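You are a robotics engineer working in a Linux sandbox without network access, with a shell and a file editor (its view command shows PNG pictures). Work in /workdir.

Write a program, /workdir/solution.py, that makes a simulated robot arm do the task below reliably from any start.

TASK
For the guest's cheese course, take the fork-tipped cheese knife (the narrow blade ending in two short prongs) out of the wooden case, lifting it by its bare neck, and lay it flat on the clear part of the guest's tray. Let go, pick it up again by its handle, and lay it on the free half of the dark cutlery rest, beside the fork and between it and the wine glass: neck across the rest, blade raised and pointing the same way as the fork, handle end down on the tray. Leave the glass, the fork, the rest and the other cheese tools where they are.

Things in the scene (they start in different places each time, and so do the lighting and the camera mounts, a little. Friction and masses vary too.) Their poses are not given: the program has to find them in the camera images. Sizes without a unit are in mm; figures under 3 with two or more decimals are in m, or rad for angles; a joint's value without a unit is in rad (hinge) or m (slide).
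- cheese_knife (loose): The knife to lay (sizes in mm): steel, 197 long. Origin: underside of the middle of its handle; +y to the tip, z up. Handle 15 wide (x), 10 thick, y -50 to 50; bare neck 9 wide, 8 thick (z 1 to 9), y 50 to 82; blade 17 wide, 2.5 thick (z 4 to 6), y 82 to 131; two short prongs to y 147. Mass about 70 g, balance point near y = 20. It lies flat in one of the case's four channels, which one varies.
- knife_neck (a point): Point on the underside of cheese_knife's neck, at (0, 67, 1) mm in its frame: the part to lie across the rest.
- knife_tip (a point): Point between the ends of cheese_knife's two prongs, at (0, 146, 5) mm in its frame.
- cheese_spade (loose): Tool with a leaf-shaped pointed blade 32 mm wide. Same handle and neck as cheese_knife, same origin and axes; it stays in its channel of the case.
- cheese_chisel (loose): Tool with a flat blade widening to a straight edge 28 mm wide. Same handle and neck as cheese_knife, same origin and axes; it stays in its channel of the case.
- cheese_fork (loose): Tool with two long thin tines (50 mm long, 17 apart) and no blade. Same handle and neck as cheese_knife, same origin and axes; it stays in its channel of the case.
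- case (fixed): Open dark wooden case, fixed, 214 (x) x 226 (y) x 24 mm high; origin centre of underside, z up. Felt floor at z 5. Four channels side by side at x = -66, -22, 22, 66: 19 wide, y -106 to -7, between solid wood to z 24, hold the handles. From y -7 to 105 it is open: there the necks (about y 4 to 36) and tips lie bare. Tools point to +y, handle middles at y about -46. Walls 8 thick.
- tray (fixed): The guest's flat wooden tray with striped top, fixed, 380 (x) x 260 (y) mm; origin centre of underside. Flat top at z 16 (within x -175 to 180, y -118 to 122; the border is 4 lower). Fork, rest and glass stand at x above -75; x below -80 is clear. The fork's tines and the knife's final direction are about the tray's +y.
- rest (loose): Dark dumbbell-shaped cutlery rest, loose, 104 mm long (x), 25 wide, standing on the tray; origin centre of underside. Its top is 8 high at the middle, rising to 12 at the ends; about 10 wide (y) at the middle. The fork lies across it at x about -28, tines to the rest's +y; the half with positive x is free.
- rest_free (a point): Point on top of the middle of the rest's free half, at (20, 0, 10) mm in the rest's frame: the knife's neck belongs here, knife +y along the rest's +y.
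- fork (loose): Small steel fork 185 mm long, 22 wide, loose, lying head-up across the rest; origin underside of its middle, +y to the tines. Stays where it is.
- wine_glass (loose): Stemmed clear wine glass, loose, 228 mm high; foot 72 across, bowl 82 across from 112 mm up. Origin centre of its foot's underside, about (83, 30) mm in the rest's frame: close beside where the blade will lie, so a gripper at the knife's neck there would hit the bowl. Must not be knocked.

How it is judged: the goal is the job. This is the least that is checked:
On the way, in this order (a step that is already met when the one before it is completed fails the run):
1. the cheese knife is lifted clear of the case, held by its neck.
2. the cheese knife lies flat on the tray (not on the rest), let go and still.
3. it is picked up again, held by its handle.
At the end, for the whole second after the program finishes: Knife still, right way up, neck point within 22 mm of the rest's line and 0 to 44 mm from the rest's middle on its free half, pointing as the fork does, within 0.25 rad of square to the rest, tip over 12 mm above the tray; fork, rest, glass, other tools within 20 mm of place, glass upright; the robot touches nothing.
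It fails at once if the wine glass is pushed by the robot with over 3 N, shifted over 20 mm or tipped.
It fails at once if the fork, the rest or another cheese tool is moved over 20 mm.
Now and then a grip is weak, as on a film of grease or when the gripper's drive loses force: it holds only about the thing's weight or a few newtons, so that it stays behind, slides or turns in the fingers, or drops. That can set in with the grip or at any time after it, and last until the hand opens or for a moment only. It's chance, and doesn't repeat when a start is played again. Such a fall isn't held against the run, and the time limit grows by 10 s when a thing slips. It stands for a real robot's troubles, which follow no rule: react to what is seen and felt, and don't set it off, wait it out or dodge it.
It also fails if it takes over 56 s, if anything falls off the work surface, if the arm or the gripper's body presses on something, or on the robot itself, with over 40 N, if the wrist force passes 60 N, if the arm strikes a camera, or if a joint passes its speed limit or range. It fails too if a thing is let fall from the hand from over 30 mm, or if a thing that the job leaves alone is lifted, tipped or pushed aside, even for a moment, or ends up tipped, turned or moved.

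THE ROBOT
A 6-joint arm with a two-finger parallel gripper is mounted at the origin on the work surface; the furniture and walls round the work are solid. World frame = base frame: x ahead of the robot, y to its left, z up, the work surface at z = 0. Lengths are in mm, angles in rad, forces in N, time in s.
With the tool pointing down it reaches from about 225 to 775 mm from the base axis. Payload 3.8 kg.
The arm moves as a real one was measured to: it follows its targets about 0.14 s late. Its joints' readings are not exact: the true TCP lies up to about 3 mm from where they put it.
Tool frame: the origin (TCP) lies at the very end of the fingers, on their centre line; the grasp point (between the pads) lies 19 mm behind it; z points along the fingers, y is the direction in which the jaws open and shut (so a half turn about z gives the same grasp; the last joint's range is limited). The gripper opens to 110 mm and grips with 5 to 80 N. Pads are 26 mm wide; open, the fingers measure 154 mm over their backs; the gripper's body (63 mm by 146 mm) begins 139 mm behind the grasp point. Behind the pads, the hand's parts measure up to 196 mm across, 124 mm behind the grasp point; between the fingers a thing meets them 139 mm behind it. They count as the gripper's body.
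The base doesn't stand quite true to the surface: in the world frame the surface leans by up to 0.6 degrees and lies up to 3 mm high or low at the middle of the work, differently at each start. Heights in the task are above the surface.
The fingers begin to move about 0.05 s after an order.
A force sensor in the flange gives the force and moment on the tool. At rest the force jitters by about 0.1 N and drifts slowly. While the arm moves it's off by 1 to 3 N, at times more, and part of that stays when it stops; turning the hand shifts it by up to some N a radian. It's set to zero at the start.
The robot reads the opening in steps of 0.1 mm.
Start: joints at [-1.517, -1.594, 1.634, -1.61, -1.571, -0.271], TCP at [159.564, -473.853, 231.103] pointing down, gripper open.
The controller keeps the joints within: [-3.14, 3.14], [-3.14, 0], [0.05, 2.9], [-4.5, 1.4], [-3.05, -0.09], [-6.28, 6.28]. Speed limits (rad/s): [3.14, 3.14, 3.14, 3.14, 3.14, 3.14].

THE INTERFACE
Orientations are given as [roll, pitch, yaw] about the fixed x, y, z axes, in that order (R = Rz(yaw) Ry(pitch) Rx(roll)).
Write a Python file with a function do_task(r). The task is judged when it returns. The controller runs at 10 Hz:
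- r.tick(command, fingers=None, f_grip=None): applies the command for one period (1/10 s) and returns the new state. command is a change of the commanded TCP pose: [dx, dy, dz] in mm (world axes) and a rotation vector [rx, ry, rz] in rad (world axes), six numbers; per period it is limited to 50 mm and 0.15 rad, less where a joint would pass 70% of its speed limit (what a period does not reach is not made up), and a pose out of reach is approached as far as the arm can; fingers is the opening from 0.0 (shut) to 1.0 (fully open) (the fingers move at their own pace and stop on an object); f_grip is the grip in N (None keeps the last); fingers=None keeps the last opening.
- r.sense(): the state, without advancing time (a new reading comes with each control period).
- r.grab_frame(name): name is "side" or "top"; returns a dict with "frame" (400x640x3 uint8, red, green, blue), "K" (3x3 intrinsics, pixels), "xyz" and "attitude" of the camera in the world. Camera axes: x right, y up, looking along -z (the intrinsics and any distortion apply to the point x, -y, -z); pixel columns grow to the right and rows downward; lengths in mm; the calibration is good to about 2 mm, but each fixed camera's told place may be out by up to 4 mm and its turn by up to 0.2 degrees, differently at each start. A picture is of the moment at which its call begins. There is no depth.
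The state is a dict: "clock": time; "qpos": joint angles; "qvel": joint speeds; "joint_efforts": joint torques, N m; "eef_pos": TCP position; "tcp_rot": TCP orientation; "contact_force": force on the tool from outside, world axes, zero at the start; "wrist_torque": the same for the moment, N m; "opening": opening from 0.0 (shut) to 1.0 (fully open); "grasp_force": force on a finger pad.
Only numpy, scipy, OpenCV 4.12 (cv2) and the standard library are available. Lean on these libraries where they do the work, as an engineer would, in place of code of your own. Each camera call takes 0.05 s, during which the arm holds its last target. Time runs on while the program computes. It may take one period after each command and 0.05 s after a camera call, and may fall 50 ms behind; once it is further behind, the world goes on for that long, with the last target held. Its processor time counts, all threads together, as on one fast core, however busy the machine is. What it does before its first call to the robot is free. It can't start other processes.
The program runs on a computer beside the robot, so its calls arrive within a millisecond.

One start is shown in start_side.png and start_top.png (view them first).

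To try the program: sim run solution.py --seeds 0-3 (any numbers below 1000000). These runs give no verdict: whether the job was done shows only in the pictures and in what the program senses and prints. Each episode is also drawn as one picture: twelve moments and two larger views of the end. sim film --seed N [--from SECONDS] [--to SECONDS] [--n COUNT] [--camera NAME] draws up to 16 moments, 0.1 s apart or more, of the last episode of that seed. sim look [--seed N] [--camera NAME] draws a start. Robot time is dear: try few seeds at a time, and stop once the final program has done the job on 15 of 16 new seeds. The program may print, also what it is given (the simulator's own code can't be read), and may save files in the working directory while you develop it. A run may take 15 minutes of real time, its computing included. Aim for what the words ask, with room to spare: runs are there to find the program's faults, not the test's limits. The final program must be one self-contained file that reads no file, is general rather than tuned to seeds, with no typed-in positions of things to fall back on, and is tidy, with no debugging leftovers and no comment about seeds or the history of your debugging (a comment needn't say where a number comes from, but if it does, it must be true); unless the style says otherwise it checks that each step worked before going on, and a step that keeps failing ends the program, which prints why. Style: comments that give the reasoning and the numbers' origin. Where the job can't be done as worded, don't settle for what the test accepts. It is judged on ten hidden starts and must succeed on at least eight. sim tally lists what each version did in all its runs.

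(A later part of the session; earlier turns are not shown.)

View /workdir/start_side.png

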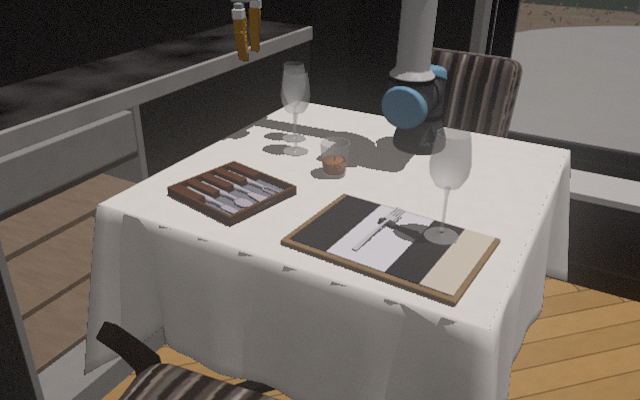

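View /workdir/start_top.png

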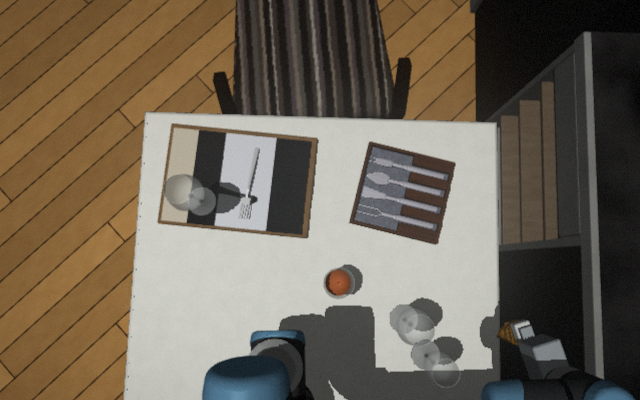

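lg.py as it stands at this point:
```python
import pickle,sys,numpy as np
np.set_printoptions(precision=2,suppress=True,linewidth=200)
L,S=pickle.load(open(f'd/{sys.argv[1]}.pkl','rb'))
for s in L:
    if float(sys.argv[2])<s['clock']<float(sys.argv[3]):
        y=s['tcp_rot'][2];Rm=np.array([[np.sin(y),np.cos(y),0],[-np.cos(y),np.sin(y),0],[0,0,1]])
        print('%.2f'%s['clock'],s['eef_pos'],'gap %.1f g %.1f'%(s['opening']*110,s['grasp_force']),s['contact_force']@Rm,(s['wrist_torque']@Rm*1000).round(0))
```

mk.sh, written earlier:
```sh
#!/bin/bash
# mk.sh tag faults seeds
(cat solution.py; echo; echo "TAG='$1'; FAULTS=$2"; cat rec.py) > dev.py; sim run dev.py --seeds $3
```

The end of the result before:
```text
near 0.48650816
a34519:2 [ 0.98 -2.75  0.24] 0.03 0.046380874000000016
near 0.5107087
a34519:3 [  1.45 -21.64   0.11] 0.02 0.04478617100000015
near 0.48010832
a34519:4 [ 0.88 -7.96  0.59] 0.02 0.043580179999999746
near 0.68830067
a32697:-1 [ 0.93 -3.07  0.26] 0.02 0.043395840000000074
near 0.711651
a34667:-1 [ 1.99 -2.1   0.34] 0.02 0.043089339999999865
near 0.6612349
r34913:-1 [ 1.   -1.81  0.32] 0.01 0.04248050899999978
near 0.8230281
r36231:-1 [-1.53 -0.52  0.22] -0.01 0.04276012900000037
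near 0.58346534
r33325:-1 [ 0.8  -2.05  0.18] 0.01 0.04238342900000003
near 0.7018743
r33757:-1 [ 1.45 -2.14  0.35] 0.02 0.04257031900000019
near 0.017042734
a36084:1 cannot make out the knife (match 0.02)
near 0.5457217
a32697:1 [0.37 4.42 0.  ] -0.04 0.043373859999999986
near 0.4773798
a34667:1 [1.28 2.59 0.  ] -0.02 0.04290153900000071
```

```bash
cd /workdir; sed -i 's/; fake=kind!=.drop./; fake=False/' rec.py; ./mk.sh b "{34913:[(1,1.5,'drop',.2)],36231:[(1,2.0,'drop',.2)],33325:[(1,1.7,.5,9),(3,1.0,'drop',.2)],33757:[(1,2.5,'drop',.2),(3,1.6,'drop',.2)]}" 0-3
```

```text
seed 0: ran (36.8 s, 0.5 s of it while the program computed)
  peaks (forces smoothed over 0.04 s; joint_speed as a share of its limit): {'wrist_N': 14.08, 'joint_speed': 0.42}
  printed:
    offset [-0.59 -2.35  0.81]
      height 66 30 0.0 -6.0 0.6 True
      push -6.0 7.5
      push -0.1 7.0
    the knife is slipping: finding it again
    near 0.61473113
    found [ 0.46 -4.23  0.19] -0.059453114498037224 [ 540.42 -324.25    9.61] 0.09556066635268956
      height 66 30 -9.5 0.0 -0.0 False
      push -0.5 7.1
      down [-0.02 -0.06  1.8 ] 6.953393665158371
    spot 0.9297122955322266
    tray offset [-5.   -2.2   2.63] 1.5669565981847122e-05
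      height 15 36 0.0 -6.0 0.0 True
      push 0.0 12.9
      down [0.  0.1 1.5] 13.021809954751129
    near 0.65910476
    found [ 1.23 -2.46  0.37] 0.019877383900337196 [574.6  172.34  20.03] 0.08370520712978542
    error -0.1 -2.5 0.020
    done: the knife is seen lying on the rest
    rec b 34913 [(1, 1.5, 'drop', 0.2)]
seed 1: ran (56.37 s, 0.52 s of it while the program computed)
  peaks (forces smoothed over 0.04 s; joint_speed as a share of its limit): {'wrist_N': 12.88, 'joint_speed': 0.34}
  printed:
    offset [ 1.4  -6.1   0.09]
      height 66 30 0.0 -6.0 0.3 True
      push -0.1 7.0
    the knife is slipping: finding it again
    near 0.688062
    found [-9.93 -3.49 11.09] 0.00974396343277971 [ 488.75 -227.14   23.62] -0.007999744012287344
      height 66 30 1.0 -5.0 0.7 True
      push -0.1 7.0
      down [-0.01 -0.14 -3.26] 7.459095022624434
    spot 0.9318538904190063
    tray offset [ 3.98 -5.76 -3.14] -3.234873233056746e-05
      height 15 36 0.0 -6.0 2.0 True
      push 0.1 13.0
    the fingers closed on 13 mm instead of 15: finding it again
    near 0.7203007
    found [ 0.33 -0.05  0.  ] 2.0401957277196597e-16 [575.84  29.99  16.  ] 0.0
    error -143.0 16.4 -0.110
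    the knife is not on the rest yet
      height 15 36 0.0 -6.0 1.4 True
      push 0.1 13.1
    the fingers closed on 13 mm instead of 15: finding it again
    near 0.71931654
    found [0.2  0.02 0.  ] 3.278429631881785e-18 [575.81  30.18  16.  ] 0.0
    error -142.8 16.4 -0.110
    the knife is not on the rest yet
      height 15 36 0.0 -6.0 1.3 True
      push -0.1 13.1
    the fingers closed on 13 mm instead of 15: finding it again
    near 0.7171346
    found [0.2  0.04 0.  ] 3.278429631881785e-18 [575.76  30.38  16.  ] 0.0
    error -142.6 16.4 -0.110
    the knife is not on the rest yet
      height 15 36 0.0 -6.0 2.0 True
      push -0.0 13.0
    the fingers closed on 13 mm instead of 15: finding it again
    near 0.7189233
    found [ 0.19 -0.03  0.  ] 3.278429631881785e-18 [575.78  30.57  16.  ] 0.0
    error -142.5 16.3 -0.110
    the knife is not on the rest yet
    stopped: could not get the knife to lie on the rest
    rec b 36231 [(1, 2.0, 'drop', 0.2)]
seed 2: stopped at 56.00 s: out of time (56.0 s, 0.53 s of it while the program computed)
  peaks (forces smoothed over 0.04 s; joint_speed as a share of its limit): {'wrist_N': 17.62, 'joint_speed': 0.48}
  printed:
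    offset [-0.74 -3.54 -2.82]
      height 66 30 0.0 -6.0 0.5 True
      push -3.3 7.5
      push -0.9 7.1
    the knife is slipping: finding it again
      down [ 0.02 -0.16  1.46] 8.596923076923076
    near 0.7189183
    found [ 3.55  1.43 -0.02] 4.844988312913491e-17 [ 492.6  -288.27   23.17] -0.031983628572184196
      height 66 30 -15.6 0.0 0.0 False
      push -0.2 7.0
      down [-0.06 -0.18  2.49] 6.953393665158371
    spot 0.9252248406410217
    tray offset [-4.81 -3.24 -0.29] -5.2384567421914805e-05
      height 15 36 0.0 -6.0 -0.0 True
      push -0.2 13.0
    the grip is weak: taking it afresh
      push -0.1 13.0
    the fingers closed on 13 mm instead of 15: finding it again
    near 0.74352694
    found [-0.09 -0.32  0.  ] -1.849294157421108e-16 [618.51  20.11  16.  ] 0.0
    error -140.8 -23.4 0.070
    the knife is not on the rest yet
      height 15 36 0.0 -6.0 -0.4 True
      push 0.1 13.0
    the fingers closed on 13 mm instead of 15: finding it again
    near 0.744184
    found [-0.04 -0.05  0.  ] -5.9499560119951576e-18 [618.56  20.07  16.  ] 0.0
    error -140.8 -23.5 0.070
    the knife is not on the rest yet
      height 15 36 0.0 -6.0 -0.4 True
      push -0.2 13.0
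    the fingers closed on 13 mm instead of 15: finding it again
    near 0.74266446
    found [-0.02 -0.01  0.  ] -5.9499560119951576e-18 [618.58  20.05  16.  ] 0.0
    error -140.8 -23.5 0.070
    the knife is not on the rest yet
      height 15 36 0.0 -6.0 -0.3 True
      push -0.1 13.0
seed 3: ran (36.38 s, 0.53 s of it while the program computed)
  peaks (forces smoothed over 0.04 s; joint_speed as a share of its limit): {'wrist_N': 12.31, 'joint_speed': 0.36}
  printed:
    offset [-0.07  1.59 -3.6 ]
      height 66 30 0.0 -6.0 0.3 True
      push -0.0 7.0
    the grip is weak: taking it afresh
      push -0.0 6.8
    the fingers closed on 6 mm instead of 9: finding it again
    near 0.46259922
    found [ 1.26 -1.85  0.  ] -3.2742742822820104e-18 [ 510.18 -361.12    5.  ] 0.0
      height 66 30 0.0 -6.0 -0.1 True
      push -0.6 7.0
    the fingers closed on 6 mm instead of 9: finding it again
    near 0.47576207
    found [-0.27  0.24  0.  ] -0.020000000000000004 [ 509.91 -360.89    5.  ] 0.0
      height 66 30 -0.0 -6.0 -0.1 True
      push -1.5 7.0
      push -0.9 7.0
    the fingers closed on 6 mm instead of 9: finding it again
    near 0.4911711
    found [-0.78 -0.06 -0.  ] -0.020000000000000007 [ 509.13 -360.97    5.  ] 0.0
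      height 66 30 0.0 -6.0 -0.0 True
      push -3.6 7.0
      push 0.1 6.8
    the fingers closed on 6 mm instead of 9: finding it again
    near 0.469068
    found [0.11 0.1  0.  ] 6.799404429283243e-19 [ 509.24 -360.87    5.  ] 0.0
    stopped: the knife kept slipping on its way to the tray
    rec b 33757 [(1, 2.5, 'drop', 0.2), (3, 1.6, 'drop', 0.2)]
seed 0 drawn, picture: /workdir/pics/film_21_0.png
seed 1 drawn, picture: /workdir/pics/film_21_1.png
seed 2 drawn, picture: /workdir/pics/film_21_2.png
seed 3 drawn, picture: /workdir/pics/film_21_3.png
4 run
```

```bash
cd /workdir; python3 lg.py b33757 7.8 12; echo; python3 lg.py b36231 28.5 31.5; echo;  python3 lg.py b34913 8.5 11.5
```

```text
7.88 [ 505.79 -291.8     1.9 ] gap 30.0 g 0.3 [ 0.32 -0.8  -0.05] [-23. -16. -13.]
7.98 [ 505.97 -291.93    1.  ] gap 30.0 g 4.5 [-1.81  1.09  8.14] [555. 620.   6.]
8.08 [ 506.08 -292.04    0.65] gap 30.0 g 5.7 [-2.56  1.63 10.65] [856. 920.  -2.]
8.18 [ 505.99 -291.94    1.49] gap 30.0 g 1.4 [-0.88 -0.38  1.78] [317. 348.  -4.]
8.28 [ 505.98 -291.94    2.42] gap 30.0 g 0.0 [ 0.31 -0.65 -0.85] [-39.  -6. -12.]
8.38 [ 505.98 -291.96    2.83] gap 30.0 g 0.0 [ 0.19 -1.19 -0.85] [-16. -12.  -3.]
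8.48 [ 505.96 -291.93    2.91] gap 30.0 g 0.0 [ 0.21 -1.06 -1.13] [-38.   2.  -5.]
8.58 [ 505.96 -291.92    2.93] gap 21.0 g 0.0 [ 0.14 -1.02 -1.18] [-22.   5.  -2.]
8.68 [ 505.95 -291.93    2.93] gap 7.0 g 10.0 [ 0.2  -0.72 -1.25] [-28. -29.   7.]
8.78 [ 505.96 -291.93    2.93] gap 7.0 g 10.0 [ 0.18 -0.83 -1.11] [-27. -11.   7.]
8.88 [ 505.96 -291.92    2.93] gap 7.3 g 6.8 [-0.08 -1.04 -1.24] [-28.  12. -10.]
8.98 [ 505.95 -291.93    2.93] gap 8.6 g 1.9 [ 0.16 -0.94 -1.16] [-20.  17.   4.]
9.08 [ 505.95 -291.93    2.93] gap 17.6 g 0.0 [ 0.17 -0.75 -1.18] [-9.  4. -3.]
9.18 [ 505.96 -291.93    2.94] gap 28.4 g 0.0 [ 0.06 -0.92 -1.27] [-28.   6.  -0.]
9.28 [ 505.96 -291.94    2.95] gap 29.8 g 0.0 [ 0.19 -0.96 -1.18] [-27.  -5.   0.]
9.38 [ 505.95 -291.92    2.94] gap 30.0 g 0.0 [ 0.16 -0.87 -1.18] [-33.   4.  -5.]
9.48 [ 505.97 -291.94    2.95] gap 21.0 g 0.0 [-0.07 -0.84 -0.96] [-34. -11. -11.]
9.58 [ 505.97 -291.93    2.95] gap 6.8 g 10.0 [ 0.26 -0.83 -1.19] [-18. -14.  -4.]
9.68 [ 505.96 -291.93    2.94] gap 6.8 g 10.0 [ 0.06 -0.74 -1.19] [-15.  -9. -18.]
9.78 [ 505.97 -291.93    2.95] gap 3.5 g 40.0 [ 0.17 -0.88 -1.03] [-25. -32.  -4.]
9.88 [ 505.97 -291.92    2.94] gap 3.5 g 40.0 [ 0.14 -0.98 -0.84] [-35. -42.   5.]
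9.98 [ 505.96 -291.93    2.93] gap 12.6 g 0.0 [ 0.08 -1.03 -0.88] [-20.   5.  -6.]
10.08 [ 505.97 -291.93    2.95] gap 27.8 g 0.0 [-0.06 -0.9  -1.04] [-9. 12.  6.]
10.18 [ 505.96 -291.93    2.95] gap 29.7 g 0.0 [ 0.1  -0.75 -0.84] [-27. -16.  -5.]
10.28 [ 505.79 -291.79    4.  ] gap 30.0 g 0.0 [-0.03 -1.38 -1.8 ] [-25.  22.  -3.]
10.38 [ 505.7  -291.71   11.48] gap 30.0 g 0.0 [-0.12 -0.23 -3.43] [-38.  12.   6.]
10.48 [ 505.81 -291.83   27.94] gap 30.0 g 0.0 [-0.51 -0.49 -2.87] [-16.   5.   2.]
10.58 [ 506.11 -292.09   53.97] gap 30.0 g 0.0 [ 0.74  0.01 -3.21] [ -7. -13.  -7.]
10.68 [ 506.59 -292.52   88.69] gap 30.0 g 0.0 [-0.13 -1.01 -2.55] [-43. -31. -19.]
10.78 [ 506.89 -292.79  126.79] gap 30.0 g 0.0 [-0.72 -0.13 -1.7 ] [-14.  13.  -1.]
10.88 [ 507.01 -292.89  165.67] gap 30.0 g 0.0 [-0.36 -0.16 -1.67] [-8.  7. 22.]
10.98 [ 507.07 -292.95  203.67] gap 30.0 g 0.0 [ 0.56 -1.55  0.04] [-35. -23. -18.]
11.08 [ 506.88 -292.77  235.24] gap 30.0 g 0.0 [ 0.52 -0.01 -0.36] [-39.  -7.  -9.]
11.18 [ 506.58 -292.51  257.73] gap 30.0 g 0.0 [0.74 0.28 0.64] [-25.  -7.   1.]
11.28 [ 505.27 -292.88  270.59] gap 30.0 g 0.0 [ 0.86 -0.61 -0.44] [  49. -152.   -7.]
11.38 [ 498.27 -296.19  274.7 ] gap 30.0 g 0.0 [ 1.62  0.05 -0.33] [ 101. -194.    3.]
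11.48 [ 483.51 -304.02  275.76] gap 30.0 g 0.0 [ 0.23  0.51 -1.59] [ 101. -228.    2.]
11.58 [ 460.3  -316.53  276.09] gap 30.0 g 0.0 [ 1.45  0.06 -0.28] [  70. -238.   -4.]
11.68 [ 429.57 -333.08  276.23] gap 30.0 g 0.0 [ 0.78 -0.25 -1.33] [  3. -76.   1.]
11.78 [ 395.94 -350.97  276.32] gap 30.0 g 0.0 [-0.68 -0.45 -1.49] [ -2. -19.   3.]
11.88 [ 361.58 -369.09  276.3 ] gap 30.0 g 0.0 [ 1.52 -0.32 -0.58] [-13.  -5.  -4.]
11.98 [ 327.06 -387.25  276.26] gap 30.0 g 0.0 [ 0.46  0.21 -1.93] [-13.  17.  -7.]

28.57 [565.02  23.1   64.63] gap 36.0 g 0.0 [ 6.07 -2.34 -1.73] [ -22.  -12. -125.]
28.67 [565.61  22.99  97.69] gap 36.0 g 0.0 [ 5.96 -2.47 -0.95] [ -33.  -28. -114.]
28.77 [565.98  22.93 133.95] gap 36.0 g 0.0 [ 7.   -3.41  1.01] [ -29.  -30. -128.]
28.87 [566.11  22.91 170.95] gap 36.0 g 0.0 [ 6.38 -3.02  0.23] [ -39.  -27. -118.]
28.97 [566.19  22.9  207.14] gap 36.0 g 0.0 [ 6.61 -2.25  1.27] [ -33.  -13. -129.]
29.07 [565.95  22.93 237.18] gap 36.0 g 0.0 [ 7.25 -3.08  1.16] [  -7.  -36. -136.]
29.17 [565.59  23.   258.6 ] gap 36.0 g 0.0 [ 7.21 -2.31  1.19] [ -28.  -23. -125.]
29.27 [564.48  22.01 270.83] gap 36.0 g 0.0 [ 7.45 -3.03  0.98] [-141. -173. -126.]
29.37 [558.89  15.55 274.75] gap 36.0 g 0.0 [ 8.88 -3.57  0.23] [-173. -226. -137.]
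29.47 [547.42   1.27 275.79] gap 36.0 g 0.0 [ 9.26 -3.71  0.23] [-180. -271. -137.]
29.57 [529.48 -21.36 276.19] gap 36.0 g 0.0 [ 7.69 -4.06 -0.59] [-181. -268. -124.]
29.67 [505.72 -51.26 276.44] gap 36.0 g 0.0 [ 7.39 -3.82 -0.2 ] [ -72.  -90. -118.]
29.77 [479.57 -83.72 276.55] gap 36.0 g 0.0 [ 5.87 -0.32 -0.18] [-43. -42. -95.]
29.87 [ 452.82 -116.71  276.52] gap 36.0 g 0.0 [ 6.7  -1.47  1.57] [-25. -39. -93.]
29.97 [ 425.92 -149.77  276.45] gap 36.0 g 0.0 [ 6.12 -0.65  0.88] [ 11. -27. -77.]
30.07 [ 399.02 -182.81  276.36] gap 36.0 g 0.0 [ 5.89 -0.    0.38] [  1. -37. -78.]
30.17 [ 372.11 -215.84  276.28] gap 36.0 g 0.0 [ 4.39  0.04 -0.98] [-11. -11. -71.]
30.27 [ 345.23 -248.89  276.29] gap 36.0 g 0.0 [ 3.85 -0.51 -0.15] [-23. -18. -60.]
30.37 [ 318.33 -281.87  276.21] gap 36.0 g 0.0 [ 4.26 -0.41  0.06] [  0. -37. -63.]
30.47 [ 291.4  -314.89  276.21] gap 36.0 g 0.0 [ 3.12 -0.   -0.2 ] [-10. -12. -41.]
30.57 [ 264.45 -347.92  276.27] gap 36.0 g 0.0 [ 3.12 -0.61 -0.64] [-13.  -8. -38.]
30.67 [ 237.46 -380.96  276.34] gap 36.0 g 0.0 [2.08 1.85 0.14] [ 13. -17. -32.]
30.77 [ 211.09 -412.95  276.34] gap 36.0 g 0.0 [-1.53  1.28 -0.22] [-75. 166.  -8.]
30.87 [ 188.9  -439.37  276.21] gap 36.0 g 0.0 [-1.63 -0.69 -0.07] [-140.  231.  -10.]
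30.97 [ 172.91 -458.23  276.06] gap 36.0 g 0.0 [-0.21 -1.14 -0.78] [-137.  258.  -13.]
31.07 [ 163.66 -469.03  275.93] gap 36.0 g 0.0 [-0.33 -0.13 -0.01] [-147.  239.  -25.]
31.17 [ 160.52 -472.66  275.97] gap 36.0 g 0.0 [-0.17  0.4   0.08] [-46.  65.   4.]
31.42 [ 160.42 -472.81  276.02] gap 36.0 g 0.0 [-0.87 -0.58  0.87] [-105.  180.  -10.]

8.55 [ 547.74 -299.43    7.55] gap 30.0 g 0.0 [ 3.89 -1.01  0.1 ] [ -34. -136.    5.]
8.65 [ 547.73 -299.42    7.56] gap 21.0 g 0.0 [ 4.13 -1.17  0.03] [ -47. -141.    7.]
8.75 [ 547.   -299.23    7.28] gap 7.5 g 10.0 [-2.19 -0.47  2.35] [  87. 1987. -106.]
8.85 [ 547.   -299.24    7.3 ] gap 7.5 g 10.0 [-1.94 -0.42  2.12] [  72. 1976.  -96.]
8.95 [ 546.8  -299.26    7.34] gap 7.5 g 10.0 [ 0.11 -1.16  1.57] [ -44. 1146.  -86.]
9.05 [ 545.96 -299.05    7.49] gap 7.1 g 10.0 [ 2.59 -1.93 -0.12] [-118.  240.  -29.]
9.15 [ 545.54 -298.88    7.52] gap 7.0 g 10.0 [ 3.83 -1.46 -0.53] [ -61. -100.    6.]
9.25 [ 545.42 -298.85    7.53] gap 7.0 g 10.0 [ 3.81 -1.46 -0.25] [ -56. -137.   -2.]
9.35 [ 545.41 -298.83    7.53] gap 6.2 g 40.0 [ 4.09 -1.47 -0.32] [ -54. -139.   11.]
9.45 [ 545.4  -298.84    7.53] gap 6.2 g 40.0 [ 4.   -1.41 -0.4 ] [ -47. -154.   -2.]
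9.55 [ 545.29 -298.74    8.1 ] gap 6.2 g 40.0 [ 3.83 -1.41 -1.49] [ -21. -134.    7.]
9.65 [ 545.2  -298.67   12.21] gap 6.2 g 40.0 [ 4.19 -2.09 -1.64] [ -25. -129.   -1.]
9.75 [ 545.31 -298.75   20.76] gap 6.2 g 40.0 [ 4.12 -1.64 -1.6 ] [ -34. -153.    8.]
9.85 [ 545.4  -298.83   31.06] gap 6.2 g 40.0 [ 4.36 -0.71 -0.58] [   8. -161.   -3.]
9.95 [ 545.44 -298.86   41.76] gap 6.2 g 40.0 [ 3.98 -1.13 -1.38] [ -15. -158.    8.]
10.05 [ 545.52 -298.92   51.95] gap 6.2 g 40.0 [ 3.55  0.2  -0.68] [  23. -140.  -10.]
10.15 [ 545.57 -298.96   58.61] gap 6.2 g 40.0 [ 4.68 -0.04 -0.21] [  13. -158.  -26.]
10.25 [ 545.57 -298.61   60.86] gap 6.2 g 40.0 [ 4.07 -1.46 -1.04] [ -61. -161.    4.]
10.35 [ 545.88 -296.95   61.35] gap 6.2 g 40.0 [ 4.25 -2.03 -1.08] [ -93. -151.  -11.]
10.45 [ 546.68 -293.25   61.43] gap 6.2 g 40.0 [ 3.82 -0.71 -1.53] [ -53. -157.  -12.]
10.55 [ 547.86 -287.59   61.41] gap 6.2 g 40.0 [ 3.97 -1.18 -0.59] [ -39. -133.   -7.]
10.65 [ 549.08 -281.06   61.36] gap 6.2 g 40.0 [ 4.7  -1.61 -0.49] [ -35. -163.  -12.]
10.75 [ 550.22 -274.18   61.28] gap 6.2 g 40.0 [ 3.41 -1.57 -0.63] [ -28. -120.    5.]
10.85 [ 551.2  -267.11   61.16] gap 9.9 g 0.0 [ 3.46 -1.15 -0.24] [ -28. -133.  -17.]
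10.95 [ 552.06 -260.75   61.15] gap 11.8 g 0.0 [ 4.18 -0.3  -1.05] [  99. -133.    3.]
11.05 [ 552.31 -258.27   61.09] gap 12.0 g 0.0 [ 4.04 -0.83 -0.68] [  -9. -147.    5.]
11.15 [ 552.45 -257.71   60.43] gap 5.3 g 0.0 [ 3.23 -0.95 -0.33] [  -2. -120.    6.]
11.25 [ 552.59 -257.55   55.94] gap 0.6 g 0.0 [ 3.16 -0.56  0.89] [ -15. -125.   -8.]
11.35 [ 552.28 -257.66   47.98] gap 9.5 g 0.0 [ 2.64 -0.98 -1.03] [-185.  -87.   -7.]
11.45 [ 552.15 -257.77   44.54] gap 21.4 g 0.0 [ 3.66 -1.04 -0.68] [-178. -124.    3.]
```

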